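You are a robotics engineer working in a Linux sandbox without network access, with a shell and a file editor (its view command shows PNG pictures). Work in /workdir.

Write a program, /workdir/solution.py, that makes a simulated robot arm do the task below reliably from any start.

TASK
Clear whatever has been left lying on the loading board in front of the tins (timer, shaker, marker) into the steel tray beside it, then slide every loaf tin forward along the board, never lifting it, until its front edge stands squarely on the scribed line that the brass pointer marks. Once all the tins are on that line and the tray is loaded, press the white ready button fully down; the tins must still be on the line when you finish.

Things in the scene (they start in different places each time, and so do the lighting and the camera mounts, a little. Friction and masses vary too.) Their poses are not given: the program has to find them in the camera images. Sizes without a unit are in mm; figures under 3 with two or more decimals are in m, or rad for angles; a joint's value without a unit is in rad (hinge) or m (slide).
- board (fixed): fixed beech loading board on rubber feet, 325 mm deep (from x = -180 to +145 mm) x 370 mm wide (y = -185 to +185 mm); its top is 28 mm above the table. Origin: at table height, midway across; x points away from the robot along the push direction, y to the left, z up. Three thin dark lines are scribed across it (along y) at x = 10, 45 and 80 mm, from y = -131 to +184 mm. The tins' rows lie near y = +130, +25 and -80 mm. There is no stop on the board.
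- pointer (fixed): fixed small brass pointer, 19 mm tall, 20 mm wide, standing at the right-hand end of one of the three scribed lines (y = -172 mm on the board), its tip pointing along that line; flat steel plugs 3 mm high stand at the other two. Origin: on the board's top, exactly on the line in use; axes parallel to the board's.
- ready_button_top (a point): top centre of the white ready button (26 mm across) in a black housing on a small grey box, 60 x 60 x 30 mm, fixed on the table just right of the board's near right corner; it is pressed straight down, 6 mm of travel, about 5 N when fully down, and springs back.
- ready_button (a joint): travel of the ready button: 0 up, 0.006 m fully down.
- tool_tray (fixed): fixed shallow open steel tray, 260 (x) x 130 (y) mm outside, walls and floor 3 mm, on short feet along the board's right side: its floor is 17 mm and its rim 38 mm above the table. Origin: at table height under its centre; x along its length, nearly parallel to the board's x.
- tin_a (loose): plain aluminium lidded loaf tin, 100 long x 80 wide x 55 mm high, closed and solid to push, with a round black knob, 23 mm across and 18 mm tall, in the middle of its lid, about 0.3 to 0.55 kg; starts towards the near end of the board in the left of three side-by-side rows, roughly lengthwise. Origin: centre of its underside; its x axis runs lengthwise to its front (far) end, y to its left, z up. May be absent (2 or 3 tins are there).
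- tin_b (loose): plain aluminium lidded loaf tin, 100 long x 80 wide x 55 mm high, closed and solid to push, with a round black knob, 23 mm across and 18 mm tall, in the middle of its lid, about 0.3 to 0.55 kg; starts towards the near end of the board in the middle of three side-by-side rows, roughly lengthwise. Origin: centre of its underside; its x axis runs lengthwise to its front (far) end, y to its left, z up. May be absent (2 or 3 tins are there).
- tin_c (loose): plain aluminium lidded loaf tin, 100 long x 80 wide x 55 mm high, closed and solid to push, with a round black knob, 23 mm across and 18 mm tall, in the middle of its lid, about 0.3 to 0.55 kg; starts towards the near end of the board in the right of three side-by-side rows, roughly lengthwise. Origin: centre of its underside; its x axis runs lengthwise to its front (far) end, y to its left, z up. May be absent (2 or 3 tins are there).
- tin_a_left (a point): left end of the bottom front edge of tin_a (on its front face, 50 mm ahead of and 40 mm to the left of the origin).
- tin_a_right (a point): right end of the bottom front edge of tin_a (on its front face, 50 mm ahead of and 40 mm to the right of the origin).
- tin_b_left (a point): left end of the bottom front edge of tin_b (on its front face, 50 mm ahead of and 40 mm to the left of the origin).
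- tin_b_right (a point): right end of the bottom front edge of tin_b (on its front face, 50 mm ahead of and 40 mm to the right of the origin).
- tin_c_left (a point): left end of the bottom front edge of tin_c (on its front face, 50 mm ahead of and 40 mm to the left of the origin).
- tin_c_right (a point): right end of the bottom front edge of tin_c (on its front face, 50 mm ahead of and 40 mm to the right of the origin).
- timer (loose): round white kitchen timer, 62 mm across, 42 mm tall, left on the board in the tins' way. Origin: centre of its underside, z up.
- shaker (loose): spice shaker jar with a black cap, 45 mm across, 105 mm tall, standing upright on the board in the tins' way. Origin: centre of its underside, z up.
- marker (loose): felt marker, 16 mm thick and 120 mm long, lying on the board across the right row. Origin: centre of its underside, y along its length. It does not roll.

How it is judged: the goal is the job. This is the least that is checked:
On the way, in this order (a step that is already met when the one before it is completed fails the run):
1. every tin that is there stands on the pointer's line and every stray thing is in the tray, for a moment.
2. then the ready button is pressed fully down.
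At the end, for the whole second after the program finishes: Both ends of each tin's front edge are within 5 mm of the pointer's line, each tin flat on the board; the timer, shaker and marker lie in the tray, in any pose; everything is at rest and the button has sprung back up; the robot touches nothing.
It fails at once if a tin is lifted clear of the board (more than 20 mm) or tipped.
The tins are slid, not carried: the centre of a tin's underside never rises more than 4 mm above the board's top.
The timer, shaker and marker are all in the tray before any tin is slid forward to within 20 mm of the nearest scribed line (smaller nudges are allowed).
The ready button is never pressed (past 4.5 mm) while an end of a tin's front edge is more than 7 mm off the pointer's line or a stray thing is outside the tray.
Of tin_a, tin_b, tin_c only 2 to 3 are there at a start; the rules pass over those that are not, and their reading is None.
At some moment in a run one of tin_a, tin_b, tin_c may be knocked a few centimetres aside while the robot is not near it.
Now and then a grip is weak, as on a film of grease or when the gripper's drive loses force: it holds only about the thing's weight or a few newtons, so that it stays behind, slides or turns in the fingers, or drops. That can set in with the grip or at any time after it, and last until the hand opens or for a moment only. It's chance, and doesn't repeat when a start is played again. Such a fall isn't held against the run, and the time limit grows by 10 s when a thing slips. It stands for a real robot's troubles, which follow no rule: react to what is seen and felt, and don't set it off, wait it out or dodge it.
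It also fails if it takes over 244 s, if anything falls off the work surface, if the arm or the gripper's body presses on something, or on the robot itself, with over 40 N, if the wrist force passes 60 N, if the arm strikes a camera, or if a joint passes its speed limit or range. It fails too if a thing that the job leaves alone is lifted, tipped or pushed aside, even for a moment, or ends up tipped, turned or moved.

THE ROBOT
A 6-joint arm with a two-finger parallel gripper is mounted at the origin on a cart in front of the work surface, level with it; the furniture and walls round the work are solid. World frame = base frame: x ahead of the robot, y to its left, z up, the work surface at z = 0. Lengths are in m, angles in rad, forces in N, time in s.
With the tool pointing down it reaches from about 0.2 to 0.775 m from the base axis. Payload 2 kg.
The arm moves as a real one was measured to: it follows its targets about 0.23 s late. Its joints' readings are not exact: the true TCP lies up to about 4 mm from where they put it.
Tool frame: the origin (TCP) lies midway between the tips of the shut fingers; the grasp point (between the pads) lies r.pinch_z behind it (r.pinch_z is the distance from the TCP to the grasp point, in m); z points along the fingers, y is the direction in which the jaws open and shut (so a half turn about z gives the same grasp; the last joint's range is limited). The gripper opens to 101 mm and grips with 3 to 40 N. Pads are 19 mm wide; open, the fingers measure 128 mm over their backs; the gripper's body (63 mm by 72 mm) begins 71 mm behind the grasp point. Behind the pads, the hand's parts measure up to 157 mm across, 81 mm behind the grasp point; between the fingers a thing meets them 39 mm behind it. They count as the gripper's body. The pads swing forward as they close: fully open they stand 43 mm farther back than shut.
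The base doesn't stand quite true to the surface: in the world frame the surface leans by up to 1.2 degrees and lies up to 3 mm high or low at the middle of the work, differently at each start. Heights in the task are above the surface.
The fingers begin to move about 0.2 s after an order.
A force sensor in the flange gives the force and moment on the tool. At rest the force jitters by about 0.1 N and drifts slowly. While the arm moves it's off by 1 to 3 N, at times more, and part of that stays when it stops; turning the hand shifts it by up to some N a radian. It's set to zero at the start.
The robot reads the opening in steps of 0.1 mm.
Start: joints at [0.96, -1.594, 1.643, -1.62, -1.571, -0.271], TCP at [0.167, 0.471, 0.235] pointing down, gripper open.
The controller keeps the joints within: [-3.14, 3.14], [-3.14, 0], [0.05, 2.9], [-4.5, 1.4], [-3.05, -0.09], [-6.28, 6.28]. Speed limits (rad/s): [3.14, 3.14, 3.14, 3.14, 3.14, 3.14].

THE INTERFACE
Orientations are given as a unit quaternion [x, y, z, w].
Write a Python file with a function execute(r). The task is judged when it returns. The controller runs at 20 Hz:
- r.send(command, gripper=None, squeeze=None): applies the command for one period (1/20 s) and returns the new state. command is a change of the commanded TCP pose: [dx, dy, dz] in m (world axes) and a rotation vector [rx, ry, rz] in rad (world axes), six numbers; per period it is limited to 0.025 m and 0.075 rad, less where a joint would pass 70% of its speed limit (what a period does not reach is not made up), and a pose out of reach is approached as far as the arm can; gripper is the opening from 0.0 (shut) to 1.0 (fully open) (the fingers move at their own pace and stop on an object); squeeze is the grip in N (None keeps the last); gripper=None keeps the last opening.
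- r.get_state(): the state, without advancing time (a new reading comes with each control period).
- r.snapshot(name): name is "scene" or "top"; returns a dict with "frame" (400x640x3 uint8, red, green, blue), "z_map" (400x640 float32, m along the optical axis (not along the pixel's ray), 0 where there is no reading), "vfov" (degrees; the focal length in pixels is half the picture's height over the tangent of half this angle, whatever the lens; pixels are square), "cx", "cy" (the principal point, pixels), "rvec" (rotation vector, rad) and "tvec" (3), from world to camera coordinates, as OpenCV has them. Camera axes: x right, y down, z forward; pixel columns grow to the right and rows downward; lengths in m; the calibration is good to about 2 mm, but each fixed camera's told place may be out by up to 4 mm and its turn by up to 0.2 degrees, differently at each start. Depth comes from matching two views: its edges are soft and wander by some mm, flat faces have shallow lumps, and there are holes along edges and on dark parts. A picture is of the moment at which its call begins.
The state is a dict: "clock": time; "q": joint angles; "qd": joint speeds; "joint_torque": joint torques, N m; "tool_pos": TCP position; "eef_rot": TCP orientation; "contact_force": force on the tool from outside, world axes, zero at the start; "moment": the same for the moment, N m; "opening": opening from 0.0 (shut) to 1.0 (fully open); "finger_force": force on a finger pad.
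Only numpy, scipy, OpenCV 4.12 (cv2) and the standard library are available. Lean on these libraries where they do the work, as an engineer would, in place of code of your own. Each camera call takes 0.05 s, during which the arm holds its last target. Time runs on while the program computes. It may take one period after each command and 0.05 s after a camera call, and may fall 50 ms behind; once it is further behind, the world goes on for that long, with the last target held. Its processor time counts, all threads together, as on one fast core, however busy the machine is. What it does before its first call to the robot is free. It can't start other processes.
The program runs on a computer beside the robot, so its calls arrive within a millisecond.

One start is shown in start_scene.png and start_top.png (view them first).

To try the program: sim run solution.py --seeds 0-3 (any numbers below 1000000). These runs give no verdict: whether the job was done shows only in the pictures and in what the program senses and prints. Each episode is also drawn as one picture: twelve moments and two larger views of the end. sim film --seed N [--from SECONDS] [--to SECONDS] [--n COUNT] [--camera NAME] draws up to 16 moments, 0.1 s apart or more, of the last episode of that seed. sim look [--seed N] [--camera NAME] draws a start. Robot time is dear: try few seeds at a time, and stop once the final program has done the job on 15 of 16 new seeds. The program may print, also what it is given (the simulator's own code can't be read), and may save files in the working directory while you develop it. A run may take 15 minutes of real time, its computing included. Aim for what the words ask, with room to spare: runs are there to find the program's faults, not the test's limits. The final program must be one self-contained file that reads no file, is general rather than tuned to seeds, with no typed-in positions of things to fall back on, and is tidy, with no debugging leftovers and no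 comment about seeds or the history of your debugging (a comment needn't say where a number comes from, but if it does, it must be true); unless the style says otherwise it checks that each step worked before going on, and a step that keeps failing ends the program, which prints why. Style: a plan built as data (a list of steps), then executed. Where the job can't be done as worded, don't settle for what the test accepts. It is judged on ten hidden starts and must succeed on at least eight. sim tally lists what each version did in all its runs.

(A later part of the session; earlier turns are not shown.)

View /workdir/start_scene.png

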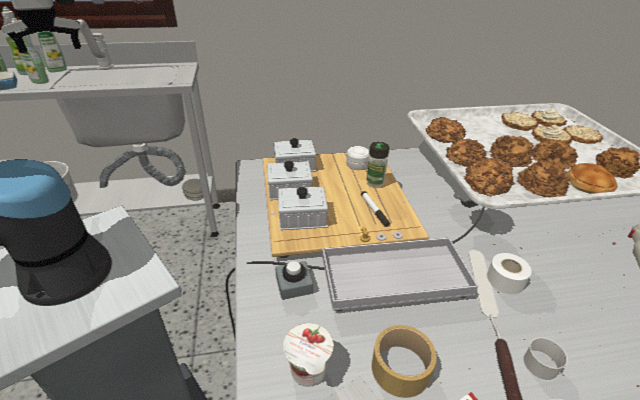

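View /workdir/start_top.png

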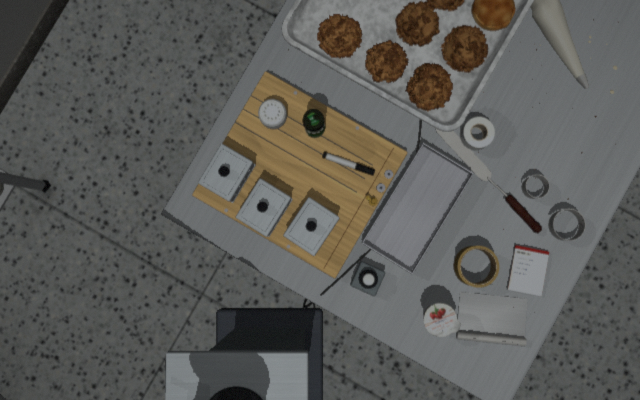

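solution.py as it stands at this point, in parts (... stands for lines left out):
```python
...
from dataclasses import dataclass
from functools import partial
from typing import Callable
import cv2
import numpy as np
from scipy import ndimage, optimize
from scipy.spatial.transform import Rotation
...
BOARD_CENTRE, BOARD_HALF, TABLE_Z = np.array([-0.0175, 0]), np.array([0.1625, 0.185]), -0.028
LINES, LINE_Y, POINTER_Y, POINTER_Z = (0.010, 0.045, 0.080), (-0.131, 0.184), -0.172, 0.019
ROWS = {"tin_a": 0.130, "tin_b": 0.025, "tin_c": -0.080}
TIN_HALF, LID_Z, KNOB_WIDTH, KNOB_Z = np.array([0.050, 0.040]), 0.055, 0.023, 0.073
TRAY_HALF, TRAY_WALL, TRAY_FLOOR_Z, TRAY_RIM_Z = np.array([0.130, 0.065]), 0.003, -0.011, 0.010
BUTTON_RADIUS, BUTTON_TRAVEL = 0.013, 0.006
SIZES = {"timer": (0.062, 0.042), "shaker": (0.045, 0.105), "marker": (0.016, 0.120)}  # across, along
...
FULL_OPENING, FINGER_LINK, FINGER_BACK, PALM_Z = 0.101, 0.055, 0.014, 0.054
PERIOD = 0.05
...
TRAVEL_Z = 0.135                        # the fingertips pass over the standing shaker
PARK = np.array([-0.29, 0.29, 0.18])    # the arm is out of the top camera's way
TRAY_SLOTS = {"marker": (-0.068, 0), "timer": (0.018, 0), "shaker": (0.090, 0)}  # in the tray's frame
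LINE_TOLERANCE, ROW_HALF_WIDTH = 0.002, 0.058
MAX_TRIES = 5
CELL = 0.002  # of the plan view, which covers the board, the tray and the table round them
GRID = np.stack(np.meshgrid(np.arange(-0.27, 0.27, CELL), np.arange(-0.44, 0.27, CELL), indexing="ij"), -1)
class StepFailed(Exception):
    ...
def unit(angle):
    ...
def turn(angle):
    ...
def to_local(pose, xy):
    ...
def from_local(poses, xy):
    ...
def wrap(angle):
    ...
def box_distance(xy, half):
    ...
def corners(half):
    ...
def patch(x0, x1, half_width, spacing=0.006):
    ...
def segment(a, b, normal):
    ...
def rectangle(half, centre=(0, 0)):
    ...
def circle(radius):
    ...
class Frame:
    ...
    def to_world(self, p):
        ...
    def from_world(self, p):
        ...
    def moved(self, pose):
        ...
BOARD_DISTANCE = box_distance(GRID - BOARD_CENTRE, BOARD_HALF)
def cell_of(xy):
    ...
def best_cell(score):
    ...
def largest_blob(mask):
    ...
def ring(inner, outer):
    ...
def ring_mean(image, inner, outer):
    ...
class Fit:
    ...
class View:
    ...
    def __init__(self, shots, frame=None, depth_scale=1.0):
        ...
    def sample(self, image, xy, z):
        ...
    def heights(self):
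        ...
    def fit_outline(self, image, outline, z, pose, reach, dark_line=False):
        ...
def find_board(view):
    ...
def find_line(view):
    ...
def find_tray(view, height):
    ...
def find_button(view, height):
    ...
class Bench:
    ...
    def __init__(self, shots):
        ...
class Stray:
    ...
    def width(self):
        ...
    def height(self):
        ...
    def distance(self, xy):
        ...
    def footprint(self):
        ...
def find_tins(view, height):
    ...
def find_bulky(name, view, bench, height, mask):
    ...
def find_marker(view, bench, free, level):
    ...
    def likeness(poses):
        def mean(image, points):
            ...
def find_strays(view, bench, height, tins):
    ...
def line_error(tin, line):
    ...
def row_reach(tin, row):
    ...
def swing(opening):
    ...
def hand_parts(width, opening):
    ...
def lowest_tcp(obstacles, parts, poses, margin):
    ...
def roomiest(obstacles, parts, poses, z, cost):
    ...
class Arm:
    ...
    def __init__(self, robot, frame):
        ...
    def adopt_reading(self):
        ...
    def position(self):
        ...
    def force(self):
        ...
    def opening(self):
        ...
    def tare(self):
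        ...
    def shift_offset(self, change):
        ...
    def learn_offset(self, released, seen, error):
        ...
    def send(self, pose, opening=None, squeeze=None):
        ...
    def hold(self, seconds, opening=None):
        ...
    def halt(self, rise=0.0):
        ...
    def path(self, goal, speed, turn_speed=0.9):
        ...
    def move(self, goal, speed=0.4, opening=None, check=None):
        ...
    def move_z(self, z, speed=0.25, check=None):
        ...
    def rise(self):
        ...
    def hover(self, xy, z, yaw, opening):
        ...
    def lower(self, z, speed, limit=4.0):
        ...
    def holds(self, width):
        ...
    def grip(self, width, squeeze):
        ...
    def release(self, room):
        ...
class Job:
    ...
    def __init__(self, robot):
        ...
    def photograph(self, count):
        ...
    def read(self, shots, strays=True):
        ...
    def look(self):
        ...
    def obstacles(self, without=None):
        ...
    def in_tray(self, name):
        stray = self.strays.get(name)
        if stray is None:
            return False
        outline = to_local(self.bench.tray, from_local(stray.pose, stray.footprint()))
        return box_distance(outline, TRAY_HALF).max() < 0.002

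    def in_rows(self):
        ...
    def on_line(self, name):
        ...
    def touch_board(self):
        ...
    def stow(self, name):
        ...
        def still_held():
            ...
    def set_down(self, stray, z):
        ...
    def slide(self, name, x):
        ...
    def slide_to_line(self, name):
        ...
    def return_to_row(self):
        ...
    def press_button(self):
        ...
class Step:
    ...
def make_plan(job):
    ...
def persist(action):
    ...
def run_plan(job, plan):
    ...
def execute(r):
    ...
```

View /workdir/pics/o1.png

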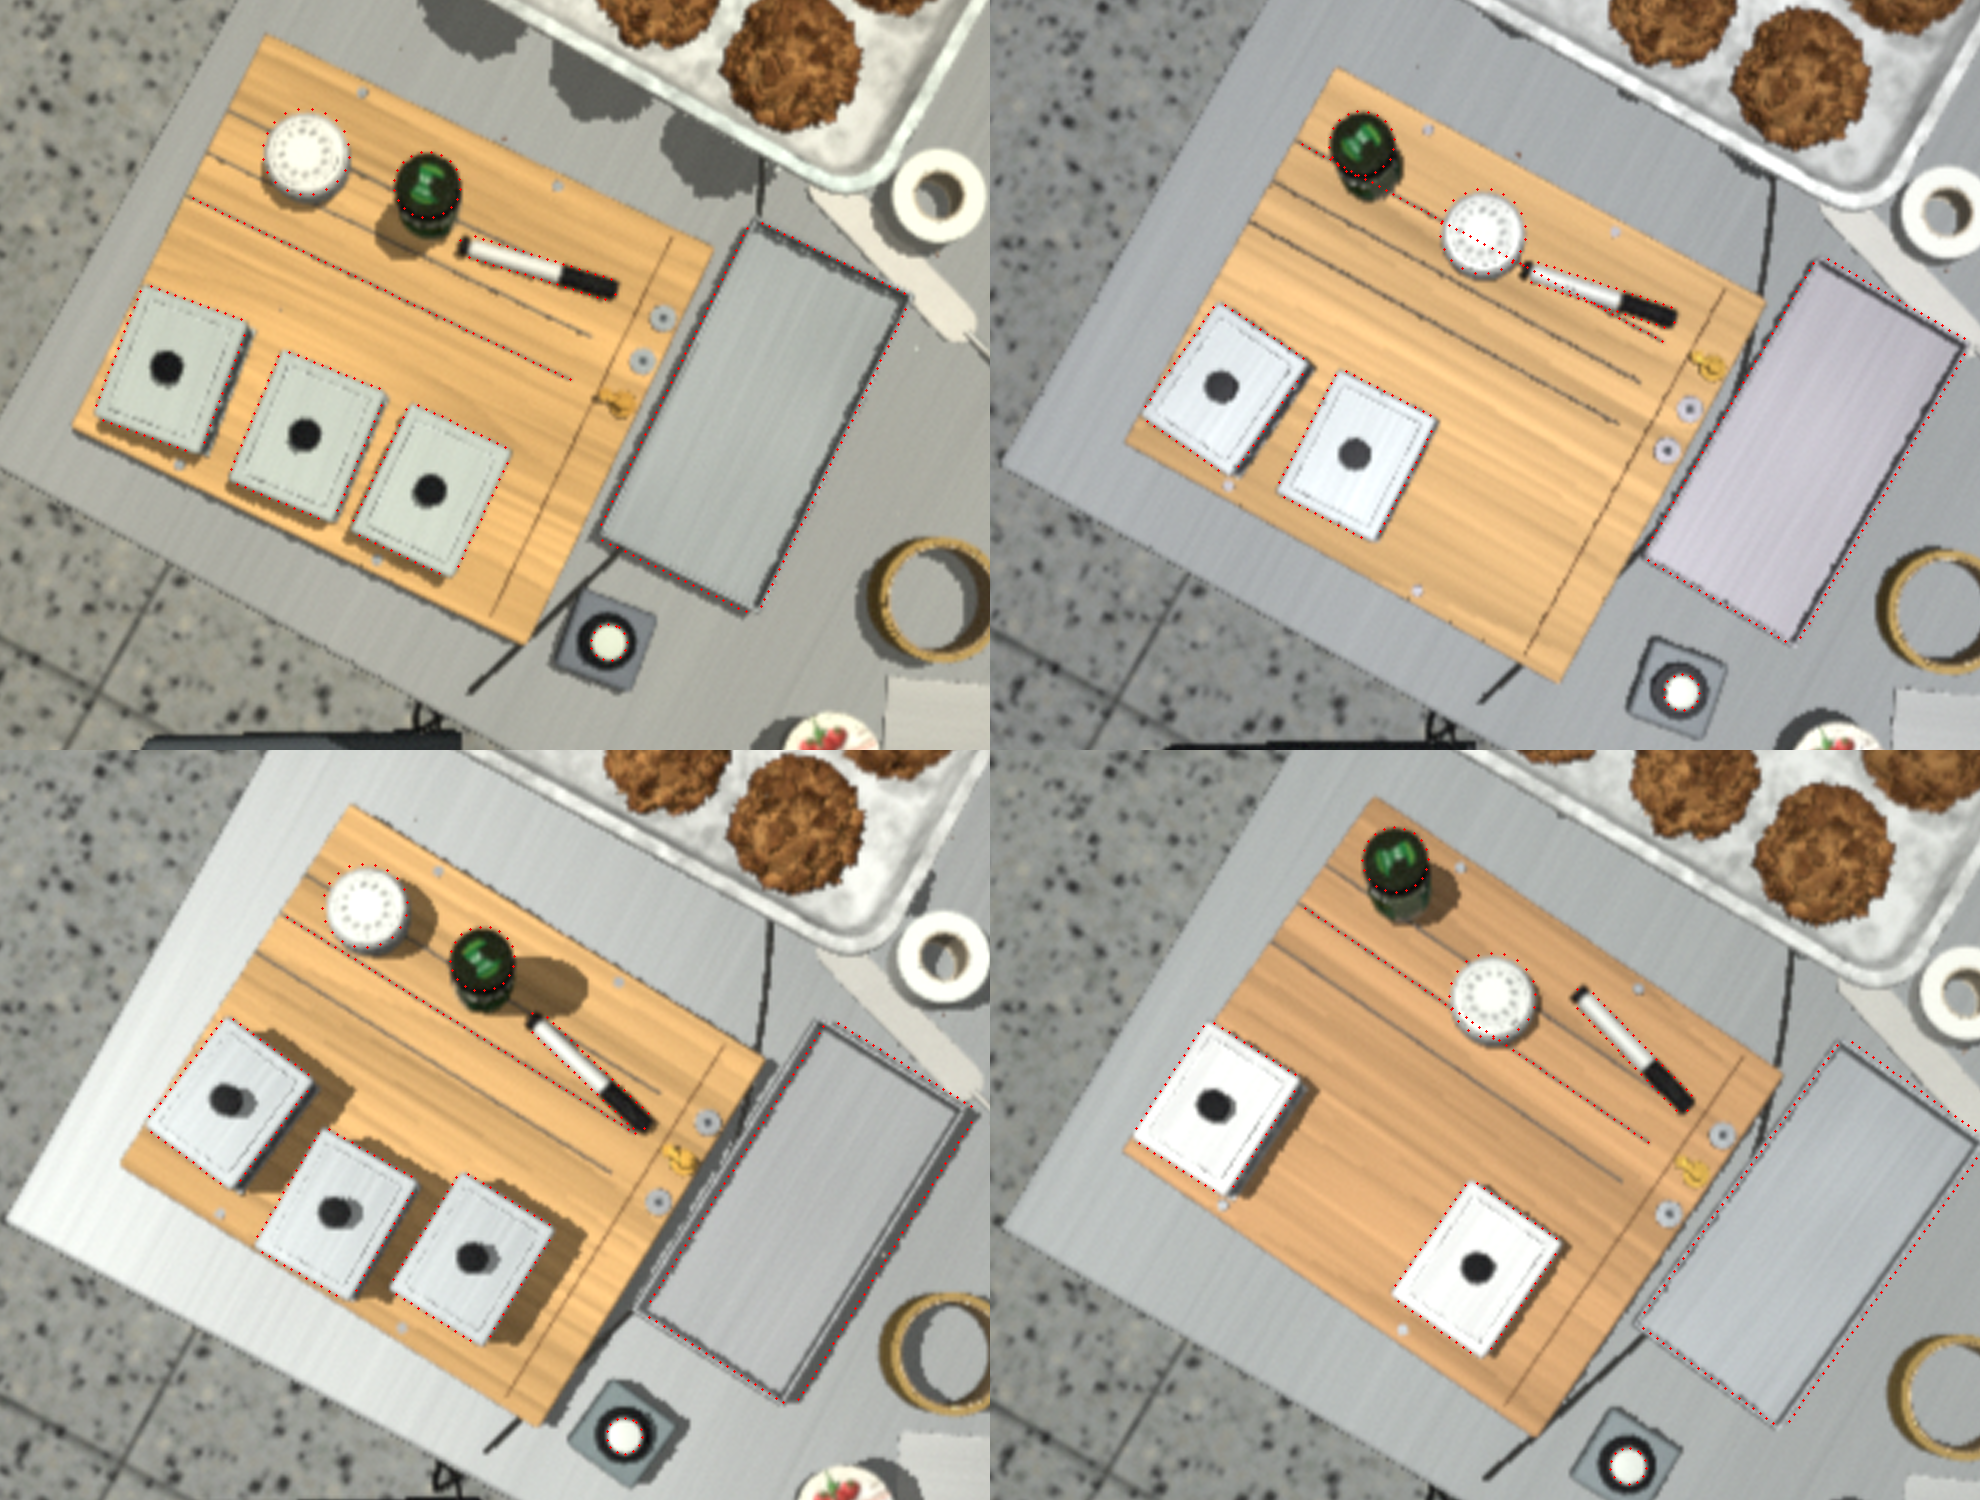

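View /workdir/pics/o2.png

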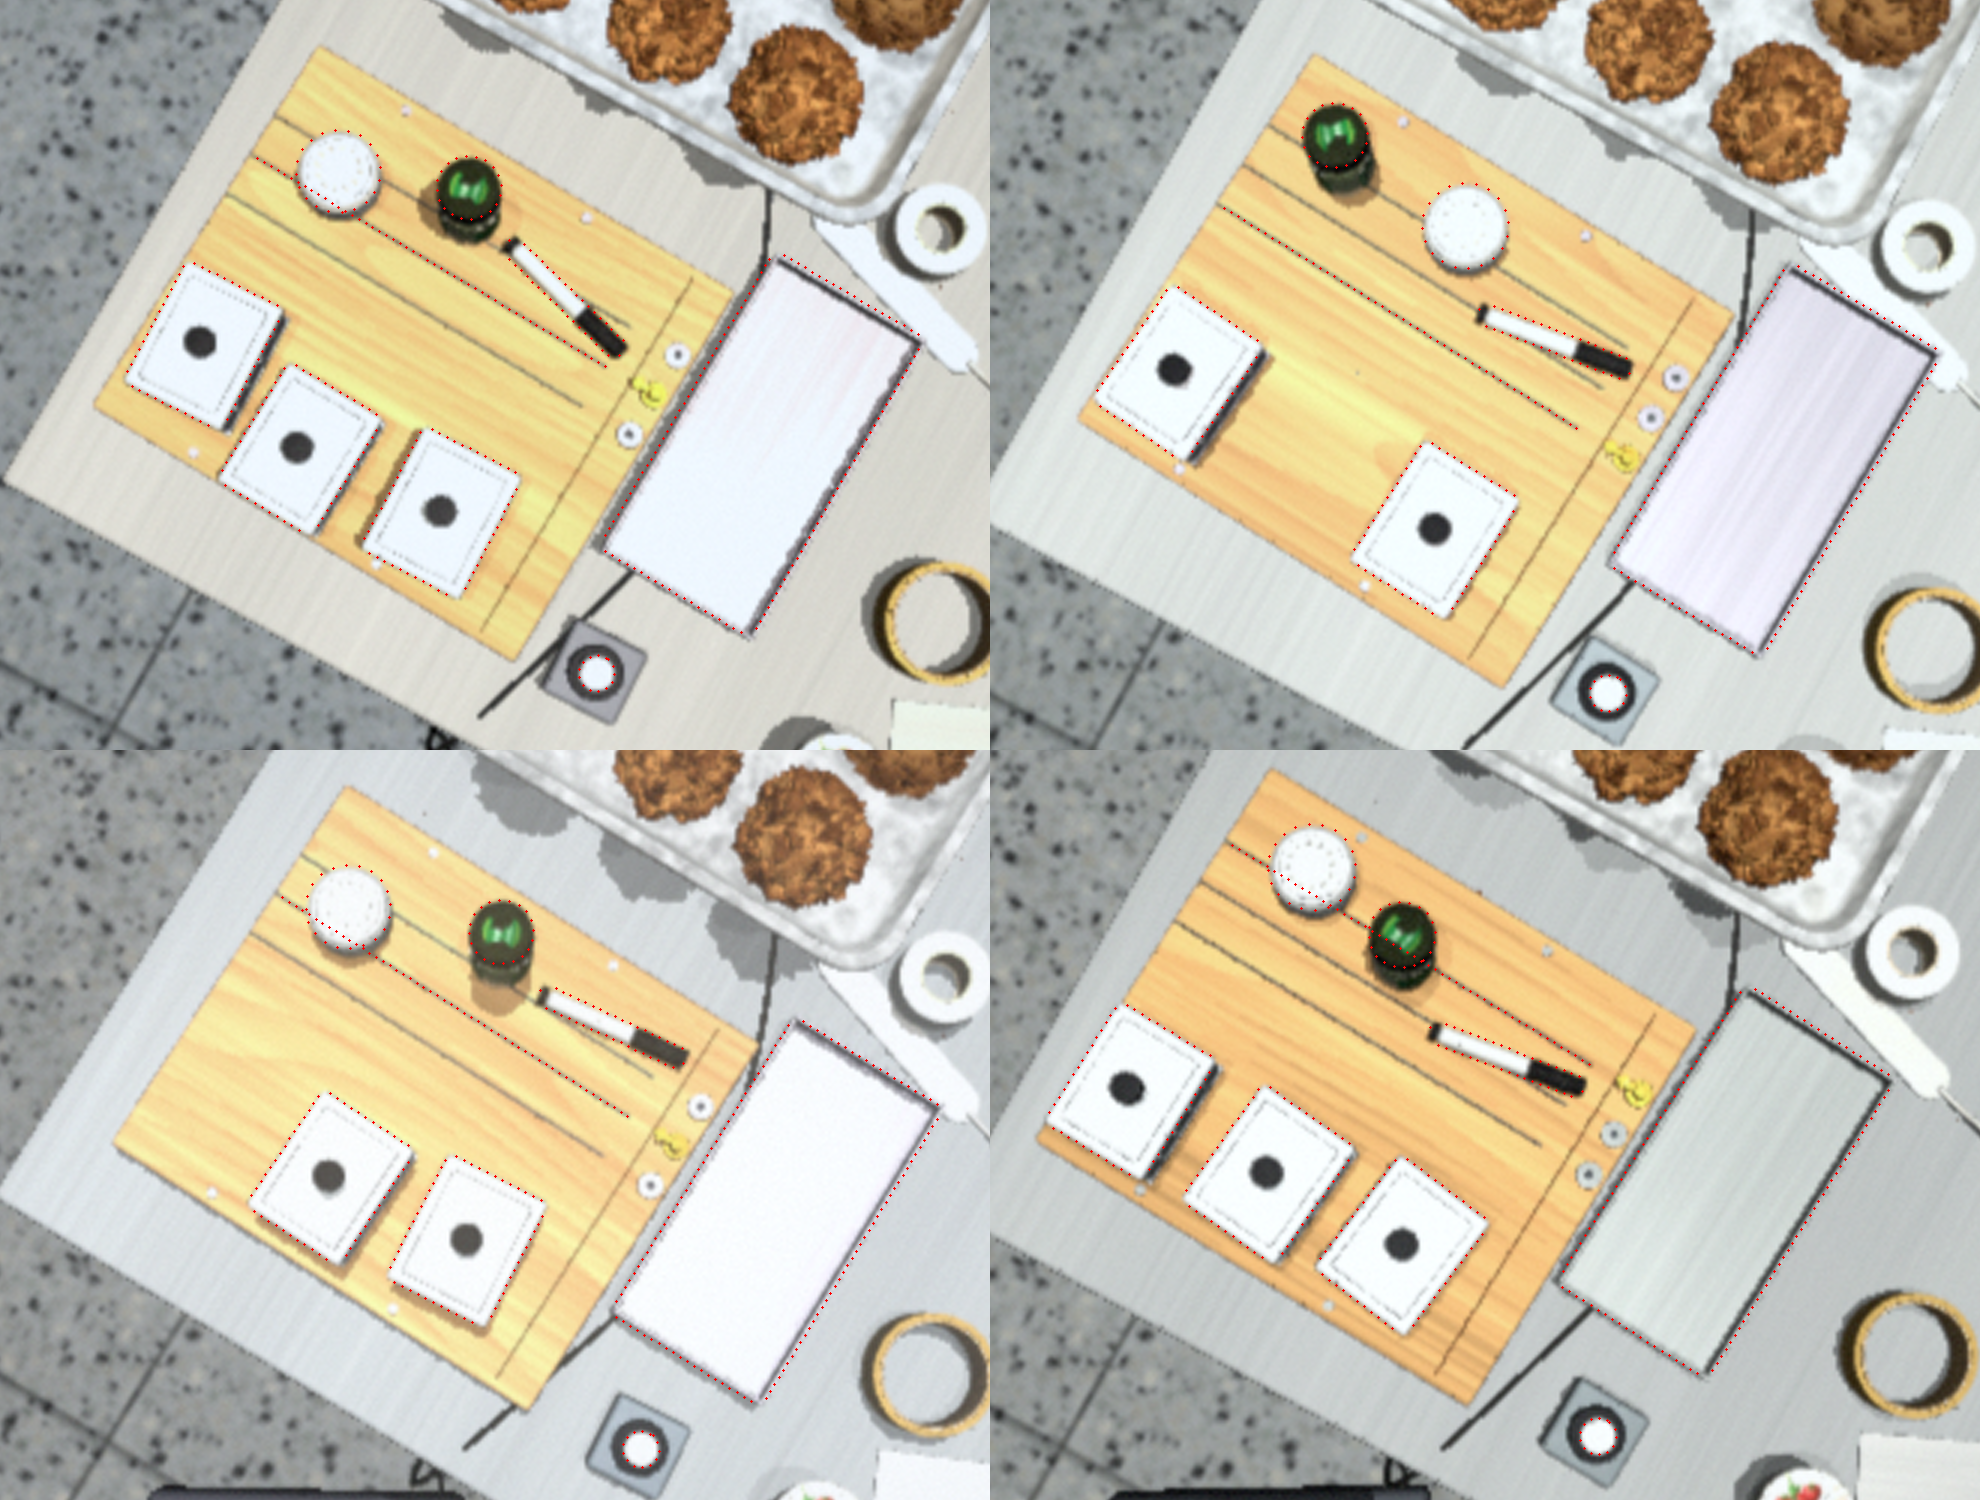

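```bash
cd /workdir; sed -i 's/return box_distance(outline, TRAY_HALF).max() < 0.002/return box_distance(outline, TRAY_HALF).max() < 0.004/' solution.py
cat > log_tail.py <<'E'

import pickle,os
np.set_printoptions(precision=1,suppress=True,linewidth=200)
_REC=[];_TR=[]
_read=Job.read
def read(s,shots,strays=True):
    _REC.append(shots)
    _read(s,shots,strays)
    print('     see',*[p*[1e3,1e3,57.3] for p in s.tins.values()],*([n[0]+('' if x.standing else '_')+str(x.pose*[1e3,1e3,57.3]) for n,x in s.strays.items()] if strays else []),'off',s.arm.offset*1e3)
Job.read=read
_lo=Arm.learn_offset
def lo(s,rel,seen,e):
    print('     rel',rel*[1e3,1e3,1e3,57.3],'surprise %.1f'%(1e3*unit(rel[3])@(rel[:2]-seen[:2])));_lo(s,rel,seen,e)
Arm.learn_offset=lo
_send=Arm.send
def send(s,*a,**k):
    _send(s,*a,**k);_TR.append([s.state['clock'],*s.pose,*s.position,*s.force,s.opening,s.state['finger_force']])
Arm.send=send
_low=Arm.lower
def low(s,z,*a,**k):
    c=_low(s,z,*a,**k)
    if c is not None: print('     contact %.1f (goal %.1f)'%(c*1e3,z*1e3))
    return c
Arm.lower=low
_ex=execute
def execute(r):
    try:_ex(r)
    finally:
        tag='%d'%(abs(_REC[0][0]['tvec'][0])*1e6);print('tag',tag)
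        pickle.dump((_REC,np.array(_TR)),open('data/r%s.pkl'%tag,'wb'))
E
cat solution.py log_tail.py > logged.py; time sim run logged.py --seeds 0-1
```

```text
seed 0: ran (107.27 s, 1.68 s of it while the program computed)
  peaks (forces smoothed over 0.04 s; joint_speed as a share of its limit): {'wrist_N': 27.43, 'joint_speed': 0.53}
  printed:
         see [-115.8  135.9    2.2] [-104.8  -79.6   -0.2] t[63.4 22.4  0. ] s[ 93.4 124.9   0. ] m_[ 93.9 -81.9 258.4] off [0. 0. 0.]
      0.4 s  feel the board's height
         contact 2.2 (goal -18.0)
      8.3 s  put the marker in the tray
         contact -8.7 (goal -14.5)
         see [-115.8  135.9    2.2] [-104.8  -79.6   -0.2] t[63.4 22.4  0. ] s[ 93.4 124.8   0. ] m_[  -2.8 -264.8  218.9] off [0.  0.  2.2]
         rel [  -0.7 -266.8   -7.7  -51.6] surprise 3.0
     25.6 s  put the timer in the tray
         contact -8.7 (goal -14.5)
         see [-174.3  107.3    4.3] [-104.8  -79.6   -0.1] t[  81.9 -274.5    0. ] s[ 93.4 124.8   0. ] m_[  -2.8 -264.8  218.9] off [ 1.5 -1.9  2.2]
         rel [  81.9 -275.7   -7.7   -1.6] surprise 0.0
     43.5 s  put the shaker in the tray
         contact 51.5 (goal 46.0)
         see [-174.3  107.3    4.3] [-104.8  -79.6   -0.2] t[  81.9 -274.5    0. ] s[ 144.6 -249.9    0. ] m_[  -2.9 -264.8  218.9] off [ 1.5 -1.9  2.2]
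         rel [ 144.7 -251.3   52.5   -1.6] surprise 0.2
     62.6 s  get the tins into their rows
         see [-173.6  128.7    0. ] [-104.8  -79.6   -0.1] t[  81.9 -274.6    0. ] s[ 144.6 -249.9    0. ] m_[  -2.8 -264.7  218.9] off [ 1.6 -1.8  2.2]
         rel [-174.3  130.    56.5   90. ] surprise 1.3
     72.4 s  slide tin_a to the line
         see [ -5.  129.8   0. ] [-104.8  -79.6   -0.1] t[  81.9 -274.5    0. ] s[ 144.5 -249.9    0. ] m_[  -2.9 -264.8  218.9] off [ 1.7 -0.8  2.2]
         rel [ -5.  130.   56.2  90. ] surprise 0.2
     84.2 s  slide tin_c to the line
         see [ -5.  129.8   0. ] [ -4.8 -79.3   0. ] t[  81.8 -274.6    0. ] s[ 144.5 -249.9    0. ] m_[  -2.8 -264.8  218.9] off [ 1.8 -0.6  2.2]
         rel [ -5.  -80.   56.2  90. ] surprise -0.7
     95.7 s  press the ready button
         contact 24.0 (goal 8.6)
         see [ -5.  129.8  -0. ] [ -4.8 -79.3   0. ] off [ 1.7 -1.   2.2]
         contact 17.9 (goal 14.0)
         see [ -5.  129.8  -0. ] [ -4.8 -79.3   0. ] t[  81.9 -274.6    0. ] s[ 144.6 -249.9    0. ] m_[  -2.8 -264.7  218.9] off [ 1.7 -1.   2.2]
    Done. Tray loaded, button pressed; off the line by: tin_a 0.0 mm, tin_c 0.2 mm
    tag 182586
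seed 1: ran (118.27 s, 1.68 s of it while the program computed)
  peaks (forces smoothed over 0.04 s; joint_speed as a share of its limit): {'wrist_N': 23.92, 'joint_speed': 0.55}
  printed:
         see [-110.3  126.8    5.4] [-111.2   20.3    3.2] [-107.9  -74.9    0.3] t[ 71.6 111.5   0. ] s[77.6 16.5  0. ] m_[ 73.3 -72.9 278.4] off [0. 0. 0.]
      0.4 s  feel the board's height
         contact 3.7 (goal -18.0)
      7.8 s  put the marker in the tray
         contact -7.9 (goal -14.5)
         see [-110.3  126.8    5.4] [-111.2   20.3    3.2] [-107.8  -74.9    0.3] t[ 71.6 111.4   0. ] s[77.6 16.5  0. ] m_[ -20.  -263.3  319.7] off [0.  0.  3.7]
         rel [ -15.5 -264.6   -6.9   49.2] surprise 2.0
     30.4 s  put the shaker in the tray
         contact 52.7 (goal 46.0)
         see [-110.7  128.5    1.9] [-165.4   46.7   -0.6] [-107.9  -74.9    0.3] t[ 71.7 111.5   0. ] s[ 123.4 -265.4    0. ] m_[ -20.  -263.3  319.7] off [1.  1.2 3.7]
         rel [ 129.3 -266.6   53.7   -0.8] surprise 5.9
     48.7 s  put the timer in the tray
         contact -7.1 (goal -14.5)
         see [-110.7  128.5    1.8] [-165.4   46.7   -0.6] [-107.9  -74.9    0.3] t[  53.2 -263.4    0. ] s[ 123.4 -265.4    0. ] m_[ -20.2 -263.2  319.4] off [ 5.3 -1.4  3.7]
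         rel [  53.4 -265.5   -6.1   89.2] surprise -2.1
     66.9 s  get the tins into their rows
         see [-110.6  128.4    2.2] [-165.1   24.9    0. ] [-107.9  -74.9    0.3] t[  53.2 -263.4    0. ] s[ 123.4 -265.4    0. ] m_[ -20.2 -263.   319.4] off [ 5.6 -2.7  3.7]
         rel [-165.4   25.    56.5   90. ] surprise 0.1
     75.2 s  slide tin_a to the line
         see [-40.1 128.7  -0. ] [-165.1   24.9    0. ] [-107.9  -74.9    0.3] t[  53.2 -263.4    0. ] s[ 123.4 -265.4    0. ] m_[ -20.2 -263.3  319.5] off [ 5.6 -2.6  3.7]
         rel [-40.  130.   56.5  90. ] surprise 1.3
     84.7 s  slide tin_b to the line
         see [-40.1 128.8  -0. ] [-40.6  25.4  -0. ] [-107.9  -74.9    0.3] t[  53.2 -263.4    0. ] s[ 123.5 -265.4    0. ] m_[ -20.2 -263.2  319.5] off [ 5.5 -2.   3.7]
         rel [-40.   25.   55.8  90. ] surprise -0.4
     96.0 s  slide tin_c to the line
         see [-40.1 128.8  -0. ] [-40.7  25.4  -0. ] [-40.2 -79.    0.1] t[  53.2 -263.4    0. ] s[ 123.5 -265.5    0. ] m_[ -20.2 -263.2  319.4] off [ 5.5 -2.2  3.7]
         rel [-40.  -80.   56.4  90. ] surprise -1.0
    106.6 s  press the ready button
         contact 24.8 (goal 10.7)
         see [-40.1 128.7  -0.1] [-40.6  25.4   0. ] [-40.2 -79.    0. ] off [ 5.6 -2.6  3.7]
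         contact 18.7 (goal 14.8)
         see [-40.1 128.7  -0. ] [-40.7  25.4  -0. ] [-40.2 -79.    0. ] t[  53.2 -263.4    0. ] s[ 123.4 -265.4    0. ] m_[ -20.2 -263.2  319.4] off [ 5.6 -2.6  3.7]
    Done. Tray loaded, button pressed; off the line by: tin_a 0.1 mm, tin_b 0.7 mm, tin_c 0.2 mm
    tag 191548
seed 0 drawn, picture: /workdir/pics/film_11_0.png
seed 1 drawn, picture: /workdir/pics/film_11_1.png
2 run

real	5m57.918s
user	0m0.071s
sys	0m0.023s
```

View /workdir/pics/film_11_1.png

```bash
cd /workdir; cat > tr.py <<'E'
import pickle,sys,numpy as np
np.set_printoptions(precision=1,suppress=True,linewidth=200,threshold=100000)
R,T=pickle.load(open('data/r%s.pkl'%sys.argv[1],'rb'))
T=T*[1,1e3,1e3,1e3,57.3,1e3,1e3,1e3,1,1,1,1e3,1]
if len(sys.argv)>2: print(T[(T[:,0]>float(sys.argv[2]))&(T[:,0]<float(sys.argv[3]))][::int(sys.argv[4])])
else:
    F=np.linalg.norm(T[:,8:11],axis=1);print(T[F>12])
E
python3 tr.py 191548; python3 tr.py 182586; python3 tr.py 191548 8 31 8;  python3 tr.py 191548 109 116 3; python3 tr.py 182586 76 82 3
```

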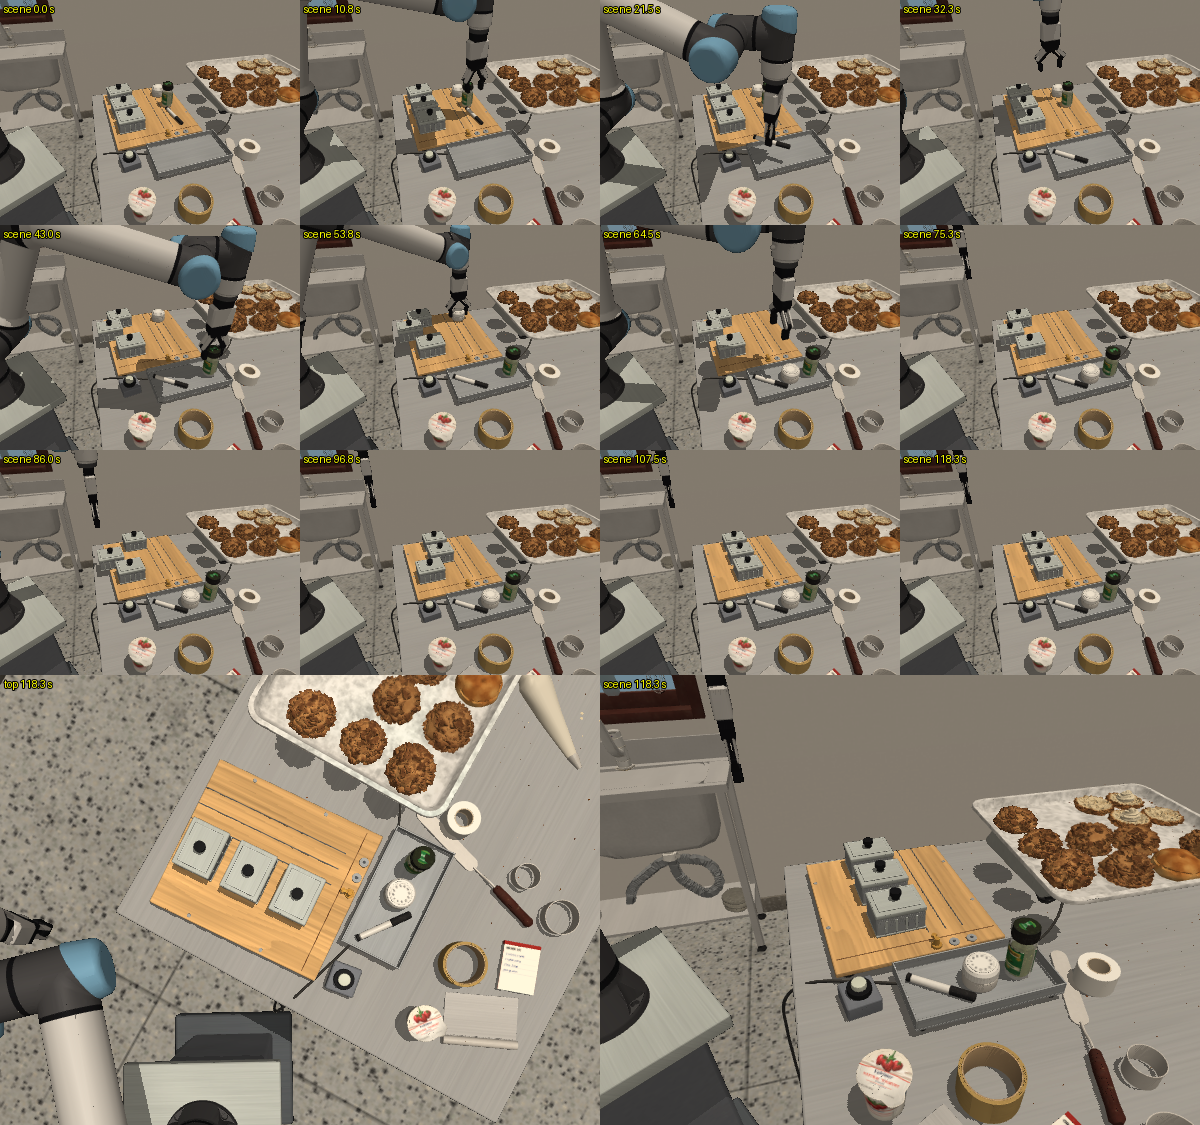

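```text
[[   6.5    0.   -40.     1.3   90.     0.   -40.     3.7   -7.5    0.1   15.     0.     7.4]
 [   6.6    0.   -40.     4.7   90.     0.1  -40.     3.6  -11.4    0.    22.9    0.    11.2]
 [   6.6    0.   -40.     4.7   90.     0.1  -40.     3.6  -10.2    0.2   19.4    0.     9.5]
 [  12.9   73.3  -72.9    2.5    8.4   73.3  -72.9    2.5   -4.     0.9   18.7   13.9   14.4]
 [  53.3   71.7  111.5    2.5    0.    71.7  111.5    2.6   -6.1   -1.1   15.6   60.7   15.1]
 [  70.9 -165.4   46.7   56.5   89.4 -165.3   46.8   56.5   -1.4   -3.6   11.9   22.2   11.9]
 [  79.2 -110.6  128.4   56.5   92.2 -110.6  128.6   56.6   -1.2   -7.4   11.7   22.2   11.4]
 [  88.9 -165.1   24.9   56.5   90.  -165.    24.8   56.5   -1.5    4.3   11.8   22.2   11.9]
 [ 100.6 -107.9  -74.9   56.5   90.3 -107.8  -75.    56.6   -2.3    5.8   12.6   22.2   12. ]
 [ 112.9 -150.4 -236.2   16.6   90.  -150.3 -236.3   18.7   -5.2    2.    14.8    0.     7.3]
 [ 112.9 -150.3 -236.3   19.7   90.  -150.2 -236.4   18.5   -8.     3.9   22.3    0.    11.1]
 [ 113.  -150.3 -236.3   19.7   90.  -150.2 -236.4   18.5   -8.6    4.3   22.8    0.1   11.4]
 [ 113.  -150.3 -236.3   19.7   90.  -150.3 -236.4   18.7   -6.     2.9   13.6    0.     6.8]]
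[[   7.     0.   -40.    -0.    90.     0.   -40.     2.2   -6.    -0.    12.3    0.     6.1]
 [   7.     0.   -40.     3.2   90.     0.1  -40.     2.1  -10.    -0.5   19.     0.     9.3]
 [   7.1    0.   -40.     3.2   90.     0.1  -40.     2.1   -9.3   -0.7   15.8    0.     7.9]
 [  13.9   93.9  -81.9    2.5  -11.7   93.9  -81.9    2.5   -4.    -0.9   16.4   13.9   14.3]
 [  30.4   63.4   22.4    2.5    0.    63.5   22.4    2.6   -3.2    0.1   15.5   60.4   16.9]
 [  68.4 -174.3  107.3   56.5   94.3 -174.2  107.5   56.6   -1.7   -9.3   11.2   22.2   11.8]
 [  76.1 -173.6  128.7   56.5   90.1 -173.6  128.8   56.5   -3.2    0.3   12.8   22.2   12.4]
 [  88.8 -104.8  -79.6   56.5   89.9 -104.7  -79.7   56.6   -2.3    5.7   11.7   22.2   11.9]
 [ 101.8 -158.2 -248.6   15.8   90.  -158.1 -248.7   17.9   -6.7    4.    17.7    0.     8.8]
 [ 101.8 -158.1 -248.7   18.9   90.  -158.  -248.7   17.7  -10.6    5.2   25.9    0.1   12.7]
 [ 101.8 -158.1 -248.7   18.9   90.  -158.  -248.7   17.7  -10.9    5.2   26.1    0.1   13.1]
 [ 101.9 -158.1 -248.7   18.9   90.  -158.  -248.7   17.9   -8.     4.3   16.9    0.1    8.2]]
[[   8.     1.5  -40.7  135.    88.4    0.4  -40.1  131.    -0.8    0.1    0.1   -0.     0. ]
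 [   8.4   11.5  -45.1  135.    77.2    5.4  -42.4  134.9   -0.3    0.3   -0.    43.9    0. ]
 [   8.8   27.6  -52.4  135.    59.3   18.4  -48.2  135.     0.9   -1.2    0.3   43.9    0. ]
 [   9.2   45.7  -60.5  135.    39.1   35.7  -56.   135.     1.3   -1.5    0.8   43.9    0. ]
 [   9.6   61.8  -67.7  135.    21.1   53.2  -63.8  135.     0.5   -3.5    0.1   43.9    0. ]
 [  10.    71.8  -72.2  135.    10.    66.9  -70.   135.     1.3   -4.     0.1   43.9    0. ]
 [  10.4   73.3  -72.9  135.     8.4   72.8  -72.6  135.     0.8   -4.2    0.8   43.9    0. ]
 [  10.8   73.3  -72.9   70.7    8.4   73.8  -72.9  112.9   -1.1   -3.6    1.5   43.9    0. ]
 [  11.2   73.3  -72.9   18.     8.4   73.7  -72.9   37.4    0.5   -3.8    0.2   43.9    0. ]
 [  11.6   73.3  -72.9   14.2    8.4   73.3  -72.9   18.4   -0.4   -0.2    0.4   43.9    0. ]
 [  12.    73.3  -72.9    4.2    8.4   73.3  -72.9    9.7    0.6    0.     0.5   43.9    0. ]
 [  12.4   73.3  -72.9    2.5    8.4   73.3  -72.8    3.    -0.1   -0.4    0.6   43.9    0. ]
 [  12.8   73.3  -72.9    2.5    8.4   73.3  -72.8    2.5   -0.4   -0.     0.5   19.9    0. ]
 [  13.2   73.3  -72.9    6.1    8.4   73.2  -72.8    3.4    0.     0.1    0.3   13.6   19.1]
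 [  13.6   73.3  -72.9   24.6    8.4   73.2  -72.8   13.3    0.1   -0.3   -1.    13.6   19.1]
 [  14.    73.3  -72.9   53.5    8.4   73.3  -72.9   37.1   -0.    -0.1   -0.7   13.6   19.1]
 [  14.4   73.3  -72.9   84.6    8.4   73.4  -72.9   67.5   -0.5    0.5   -0.9   13.6   19.1]
 [  14.8   73.3  -72.9  109.4    8.4   73.4  -72.9   96.4   -0.1    0.3   -0.3   13.6   19.1]
 [  15.2   73.3  -72.9  119.5    8.4   73.3  -72.9  115.3   -0.6    0.1   -0.7   13.6   19.1]
 [  15.6   73.3  -72.9  119.5    8.4   73.3  -72.9  119.3   -0.    -0.2   -0.9   13.6   19.1]
 [  16.    65.2  -90.3  119.5   12.1   70.8  -78.2  119.4   -0.5   -0.2   -0.2   13.6   19.1]
 [  16.4   45.5 -132.7  119.5   21.1   57.1 -108.2  119.5    0.1    1.3   -0.    13.6   19.1]
 [  16.8   21.2 -185.4  119.5   32.3   34.9 -156.3  119.5    0.6    2.5   -1.8   13.6   19.1]
 [  17.2   -1.1 -233.4  119.5   42.6   11.  -207.9  119.5    0.8    1.7   -1.    13.6   19.1]
 [  17.6  -14.3 -261.9  119.5   48.7   -7.8 -248.2  119.5   -0.2    1.9   -0.4   13.6   19.1]
 [  18.   -15.6 -264.6  119.5   49.2  -15.1 -263.5  119.5   -0.     2.7   -0.2   13.6   19.1]
 [  18.4  -15.6 -264.6  114.5   49.2  -15.5 -264.6  118.2   -0.1   -0.3   -0.2   13.6   19.1]
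 [  18.8  -15.6 -264.6  106.5   49.2  -15.6 -264.6  110.9   -0.5   -0.1    0.2   13.6   19.1]
 [  19.2  -15.6 -264.6   98.5   49.2  -15.6 -264.6  102.9    0.6   -0.4   -0.2   13.6   19.1]
 [  19.6  -15.6 -264.6   90.5   49.2  -15.6 -264.6   94.9   -0.2   -0.5   -0.1   13.6   19.1]
 [  20.   -15.6 -264.6   82.5   49.2  -15.6 -264.6   86.9   -0.4   -0.4   -0.    13.6   19.1]
 [  20.4  -15.6 -264.6   74.5   49.2  -15.6 -264.6   78.9   -0.     0.4   -0.8   13.6   19.1]
 [  20.8  -15.6 -264.6   66.5   49.2  -15.6 -264.6   70.9    0.1   -0.9    0.2   13.6   19.1]
 [  21.2  -15.6 -264.6   58.5   49.2  -15.6 -264.6   62.9   -0.4   -0.3   -0.5   13.6   19.1]
 [  21.6  -15.6 -264.6   50.5   49.2  -15.6 -264.6   54.9    0.4   -0.3    0.2   13.6   19.1]
 [  22.   -15.6 -264.6   42.5   49.2  -15.6 -264.6   46.9   -0.2    0.    -0.5   13.6   19.1]
 [  22.4  -15.6 -264.6   34.5   49.2  -15.6 -264.6   38.9    0.2   -0.3    0.1   13.6   19.1]
 [  22.8  -15.6 -264.6   26.5   49.2  -15.6 -264.6   30.9    0.     0.     0.3   13.6   19.1]
 [  23.2  -15.6 -264.6   18.5   49.2  -15.6 -264.6   22.9    0.3   -0.1    0.2   13.6   19.1]
 [  23.6  -15.6 -264.6   10.5   49.2  -15.6 -264.6   14.9   -0.4   -0.6   -0.3   13.6   19.1]
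 [  24.   -15.6 -264.6    2.5   49.2  -15.6 -264.6    6.9    0.3    0.2   -0.1   13.6   19.1]
 [  24.4  -15.6 -264.6   -2.5   49.2  -15.6 -264.6   -0.8   -0.2   -0.3   -0.3   13.6   19.1]
 [  24.8  -15.6 -264.6   -4.5   49.2  -15.6 -264.6   -3.    -0.3    0.    -0.1   13.6   19.1]
 [  25.2  -15.6 -264.6   -7.7   49.2  -15.6 -264.6   -5.9   -0.1   -0.1    0.2   13.6   19.1]
 [  25.6  -15.5 -264.6   -6.9   49.2  -15.3 -264.7   -7.8    0.5   -0.4    1.8   13.6   19.3]
 [  26.   -15.5 -264.6   -6.9   49.2  -15.5 -264.6   -7.    -0.1   -0.     0.3   25.     0. ]
 [  26.4  -15.5 -264.6   -3.6   49.2  -15.6 -264.6   -6.9    0.2   -0.3   -0.4   29.9    0. ]
 [  26.8  -15.5 -264.6   54.4   49.2  -15.4 -264.6   18.9   -1.4   -0.4   -0.4   29.9    0. ]
 [  27.2  -15.5 -264.6  122.6   49.2  -14.9 -264.9   87.5   -0.6    0.2    0.6   29.9    0. ]
 [  27.6  -21.2 -253.2  135.9   49.2  -15.8 -263.7  131.1    0.4   -0.5   -0.5   29.9    0. ]
 [  28.   -60.1 -174.6  142.3   49.2  -36.1 -222.1  138.4    0.2    0.3   -0.3   29.9    0. ]
 [  28.4 -122.3  -48.8  152.5   49.2  -85.5 -119.1  147.2    1.    -1.7   -1.3   29.9    0. ]
 [  28.8 -191.7   91.4  163.9   49.2 -150.9   15.9  157.9    0.2    0.7    0.2   29.9    0. ]
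 [  29.2 -251.9  213.1  173.8   49.2 -217.3  149.2  168.7   -2.1   -0.6   -1.7   29.9    0. ]
 [  29.6 -286.8  283.5  179.5   49.2 -268.5  249.6  176.9    1.8    0.3   -0.4   29.9    0. ]
 [  30.  -290.   290.   180.    49.2 -288.6  287.4  179.8    0.    -0.1   -0.2   29.9    0. ]
 [  30.8 -290.1  288.2  179.9   49.1 -291.   288.8  180.    -0.1    0.1    0.    29.9    0. ]]
[[ 109.  -150.4 -236.2  135.    90.  -155.4 -213.8  137.     0.2   -0.6    0.1   -0.     0. ]
 [ 109.2 -150.4 -236.2  135.    90.  -152.  -228.8  135.6   -0.4   -0.1   -0.2   -0.     0. ]
 [ 109.3 -150.4 -236.2  128.4   90.  -150.8 -234.1  135.1   -0.1   -0.4   -0.2   -0.     0. ]
 [ 109.5 -150.4 -236.2  100.6   90.  -150.3 -235.8  129.5    0.     0.2    0.1   -0.     0. ]
 [ 109.6 -150.4 -236.2   65.1   90.  -149.8 -236.4  109.9   -0.2    0.9   -0.5   -0.     0. ]
 [ 109.8 -150.4 -236.2   37.3   90.  -149.5 -236.7   80.1    0.2   -0.4   -1.    -0.     0. ]
 [ 109.9 -150.4 -236.2   30.7   90.  -149.8 -236.6   52.1    0.4   -1.6   -1.    -0.     0. ]
 [ 110.1 -150.4 -236.2   30.7   90.  -150.3 -236.3   37.4   -0.    -0.5   -0.3   -0.     0. ]
 [ 110.2 -150.4 -236.2   30.4   90.  -150.3 -236.2   32.6    0.5   -0.7   -0.    -0.     0. ]
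 [ 110.4 -150.4 -236.2   29.5   90.  -150.4 -236.2   31.     0.1   -0.8    0.    -0.     0. ]
 [ 110.5 -150.4 -236.2   28.6   90.  -150.4 -236.2   30.    -0.    -0.4    0.1   -0.     0. ]
 [ 110.7 -150.4 -236.2   27.7   90.  -150.4 -236.2   29.     0.2   -0.4   -0.6   -0.     0. ]
 [ 110.8 -150.4 -236.2   26.8   90.  -150.4 -236.2   28.1    0.2   -0.5    0.2   -0.     0. ]
 [ 111.  -150.4 -236.2   25.9   90.  -150.4 -236.2   27.2    0.    -0.1    0.2   -0.     0. ]
 [ 111.1 -150.4 -236.2   25.    90.  -150.4 -236.2   26.3    0.9   -0.2   -0.2   -0.     0. ]
 [ 111.3 -150.4 -236.2   24.1   90.  -150.4 -236.2   25.4    0.7    0.     0.2   -0.     0. ]
 [ 111.4 -150.4 -236.2   25.8   90.  -150.4 -236.2   24.6   -0.1   -0.3    1.2   -0.     0.8]
 [ 111.6 -150.4 -236.2   25.8   90.  -150.4 -236.2   24.9   -0.5   -0.3    1.2   -0.     0.7]
 [ 111.8 -150.4 -236.2   25.    90.  -150.4 -236.2   25.7    0.3   -0.5   -0.2   -0.     0. ]
 [ 112.  -150.4 -236.2   23.8   90.  -150.4 -236.2   25.3    0.4   -0.5    0.1   -0.     0. ]
 [ 112.1 -150.4 -236.2   22.6   90.  -150.3 -236.3   24.4   -0.3   -0.4    1.7   -0.     0.8]
 [ 112.3 -150.4 -236.2   21.4   90.  -150.3 -236.3   23.3   -0.1   -0.1    2.2    0.     1.1]
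 [ 112.4 -150.4 -236.2   20.2   90.  -150.3 -236.3   22.1   -0.8   -0.     2.7    0.     1.5]
 [ 112.6 -150.4 -236.2   19.    90.  -150.3 -236.3   20.9   -1.1    0.4    3.     0.     1.8]
 [ 112.7 -150.4 -236.2   17.8   90.  -150.3 -236.3   19.8   -1.     0.6    4.3    0.     2.1]
 [ 112.9 -150.4 -236.2   16.6   90.  -150.3 -236.3   18.7   -5.2    2.    14.8    0.     7.3]
 [ 113.  -150.3 -236.3   19.7   90.  -150.3 -236.4   18.7   -6.     2.9   13.6    0.     6.8]
 [ 113.2 -150.3 -236.3   20.7   90.  -150.3 -236.3   19.2   -2.7    1.2    4.3    0.     2.3]
 [ 113.3 -150.3 -236.3   34.2   90.  -150.3 -236.3   21.    -0.7    0.6    2.4    0.     1.7]
 [ 113.5 -150.3 -236.3   58.4   90.  -150.3 -236.3   30.2    0.4    0.3   -1.6   -0.     0. ]
 [ 113.6 -150.3 -236.3   86.9   90.  -150.  -236.5   49.1    1.4   -1.3   -2.2   -0.     0. ]
 [ 113.8 -150.3 -236.3  113.3   90.  -149.7 -236.7   74.2   -0.2   -0.1   -1.3   -0.     0. ]
 [ 113.9 -150.3 -236.3  131.    90.  -149.6 -236.8  100.1   -1.    -1.    -0.6   -0.     0. ]
 [ 114.1 -150.5 -235.4  135.1   90.  -149.7 -236.7  120.4    0.3   -0.3    0.2   -0.     0. ]
 [ 114.2 -154.  -222.3  136.2   90.  -150.3 -235.2  130.5    0.3   -0.9   -0.5   -0.     0. ]
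 [ 114.4 -161.1 -195.6  138.5   90.  -152.9 -225.9  134.5   -0.4   -1.3   -1.1   -0.     0. ]
 [ 114.5 -171.2 -157.7  141.7   90.  -158.2 -204.9  137.3   -0.4   -2.1    0.4   -0.     0. ]
 [ 114.7 -183.5 -111.2  145.7   90.  -166.2 -172.4  140.5    0.2   -2.    -0.9   -0.     0. ]
 [ 114.8 -197.5  -58.4  150.2   90.  -176.6 -130.3  144.2   -1.    -0.2   -0.    -0.     0. ]
 [ 115.  -212.5   -2.   155.    90.  -188.8  -80.9  148.4    1.2   -1.6   -0.9   -0.     0. ]
 [ 115.1 -227.8   55.7  160.    90.  -202.5  -27.   153.    -0.9    0.6    1.8   -0.     0. ]
 [ 115.3 -242.8  112.1  164.8   90.  -217.1   29.2  157.8    1.    -3.5   -1.5   -0.     0. ]
 [ 115.4 -256.8  164.8  169.3   90.  -231.9   85.1  162.8   -0.3    1.1    0.9   -0.     0. ]
 [ 115.6 -269.1  211.3  173.3   90.  -246.4  138.5  167.5    1.    -1.6   -0.6   -0.     0. ]
 [ 115.7 -279.2  249.2  176.5   90.  -259.9  187.1  171.8    0.1   -0.6   -0.6   -0.     0. ]
 [ 115.9 -286.3  275.9  178.8   90.  -271.6  228.5  175.3    0.6    1.     0.3   -0.     0. ]]
[[  76.  -173.6  128.7   56.5   90.1 -173.6  128.7   56.5   -0.4    0.7    0.2   34.6    0. ]
 [  76.2 -173.6  128.7   56.8   90.1 -173.5  128.8   56.8   -1.3    0.6    4.7   21.3   26.1]
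 [  76.3 -173.6  128.7   56.8   90.1 -173.5  128.8   56.8   -0.5    1.     2.6   21.3   26. ]
 [  76.5 -173.   128.8   56.7   90.1 -173.5  128.8   56.9   -0.1    1.8    1.8   21.3   26.1]
 [  76.6 -171.2  128.8   56.6   90.1 -173.2  128.8   56.8   -2.     0.6    3.8   21.3   26.2]
 [  76.8 -168.4  128.8   56.6   90.1 -171.8  128.9   56.8   -2.4    0.7    4.3   21.3   26.3]
 [  76.9 -164.5  128.8   56.5   90.1 -169.4  128.9   56.8   -3.     1.     4.2   21.3   26.4]
 [  77.1 -159.7  128.9   56.5   90.1 -166.   128.9   56.8   -2.7    0.7    4.7   21.3   26.4]
 [  77.2 -154.1  128.9   56.5   90.  -161.7  129.    56.8   -3.1    1.2    5.4   21.3   26.4]
 [  77.4 -147.8  128.9   56.5   90.  -156.6  129.    56.8   -2.5    1.3    4.9   21.3   26.4]
 [  77.5 -140.9  129.    56.5   90.  -150.7  129.    56.7   -2.6    0.9    4.1   21.3   26.3]
 [  77.7 -133.4  129.    56.4   90.  -144.1  129.1   56.7   -2.9    0.8    3.6   21.3   26.3]
 [  77.8 -125.4  129.1   56.4   90.  -136.8  129.2   56.7   -2.4    0.8    3.9   21.3   26.3]
 [  78.  -117.1  129.2   56.3   90.  -129.1  129.2   56.7   -2.     0.8    4.2   21.3   26.3]
 [  78.1 -108.5  129.2   56.3   90.  -121.   129.3   56.6   -3.2    1.     4.7   21.3   26.3]
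 [  78.3  -99.7  129.3   56.3   90.  -112.5  129.4   56.6   -2.3    1.4    4.2   21.3   26.3]
 [  78.4  -90.8  129.4   56.3   90.  -103.8  129.4   56.6   -2.1    1.1    4.6   21.3   26.3]
 [  78.6  -81.9  129.4   56.3   90.   -95.   129.5   56.6   -2.     0.4    5.5   21.3   26.3]
 [  78.7  -73.   129.5   56.2   90.   -86.1  129.5   56.6   -2.8    1.8    4.2   21.3   26.3]
 [  78.9  -64.4  129.6   56.2   90.   -77.3  129.6   56.6   -1.9    1.     4.5   21.3   26.3]
 [  79.   -55.9  129.6   56.2   90.   -68.5  129.7   56.6   -2.2    0.2    4.1   21.3   26.3]
 [  79.2  -47.8  129.7   56.2   90.   -60.   129.7   56.5   -3.2    1.3    4.    21.3   26.3]
 [  79.3  -40.2  129.7   56.2   90.   -51.8  129.8   56.5   -1.5    0.8    4.8   21.3   26.3]
 [  79.5  -33.   129.8   56.1   90.   -43.9  129.9   56.5   -3.     1.1    4.7   21.3   26.4]
 [  79.6  -26.5  129.8   56.1   90.   -36.5  129.9   56.6   -3.     0.6    4.8   21.3   26.4]
 [  79.8  -20.7  129.9   56.1   90.   -29.7  130.    56.6   -2.3    0.3    5.9   21.3   26.4]
 [  79.9  -15.6  129.9   56.2   90.   -23.6  130.    56.6   -3.     1.4    5.4   21.3   26.4]
 [  80.1  -11.5  130.    56.2   90.   -18.2  130.    56.6   -2.2    0.7    5.    21.3   26.4]
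 [  80.2   -8.2  130.    56.2   90.   -13.6  130.1   56.6   -2.2    0.9    5.    21.3   26.4]
 [  80.4   -6.1  130.    56.2   90.   -10.   130.1   56.6   -2.     1.5    5.4   21.3   26.4]
 [  80.5   -5.1  130.    56.2   90.    -7.3  130.1   56.6   -2.     0.8    5.    21.3   26.4]
 [  80.7   -5.   130.    56.2   90.    -5.8  130.1   56.6   -2.4    0.9    4.7   21.3   26.4]
 [  80.8   -5.   130.    56.2   90.    -5.2  130.1   56.6   -2.6    1.     4.9   21.3   26.4]
 [  81.    -5.   130.    56.2   90.    -5.   130.1   56.6   -2.5    1.     5.2   21.3   26.4]
 [  81.1   -5.   130.    56.2   90.    -5.   130.1   56.6   -2.5    1.     4.7   21.3   26.4]
 [  81.3   -5.   130.    56.2   90.    -4.9  130.1   56.6   -2.7    0.9    5.2   21.3   26.4]
 [  81.4   -5.   130.    56.2   90.    -5.   130.    56.2   -0.6    0.9    0.    26.4    0. ]
 [  81.6   -5.   130.    56.2   90.    -5.   130.    56.1   -0.6    0.8    0.2   45.2    0. ]
 [  81.7   -5.   130.    56.2   90.    -5.   130.    56.1   -0.6    0.9   -0.    46.     0. ]
 [  81.9   -5.   130.    62.    90.    -5.   130.    56.2   -0.8    0.9   -0.4   46.     0. ]]
```

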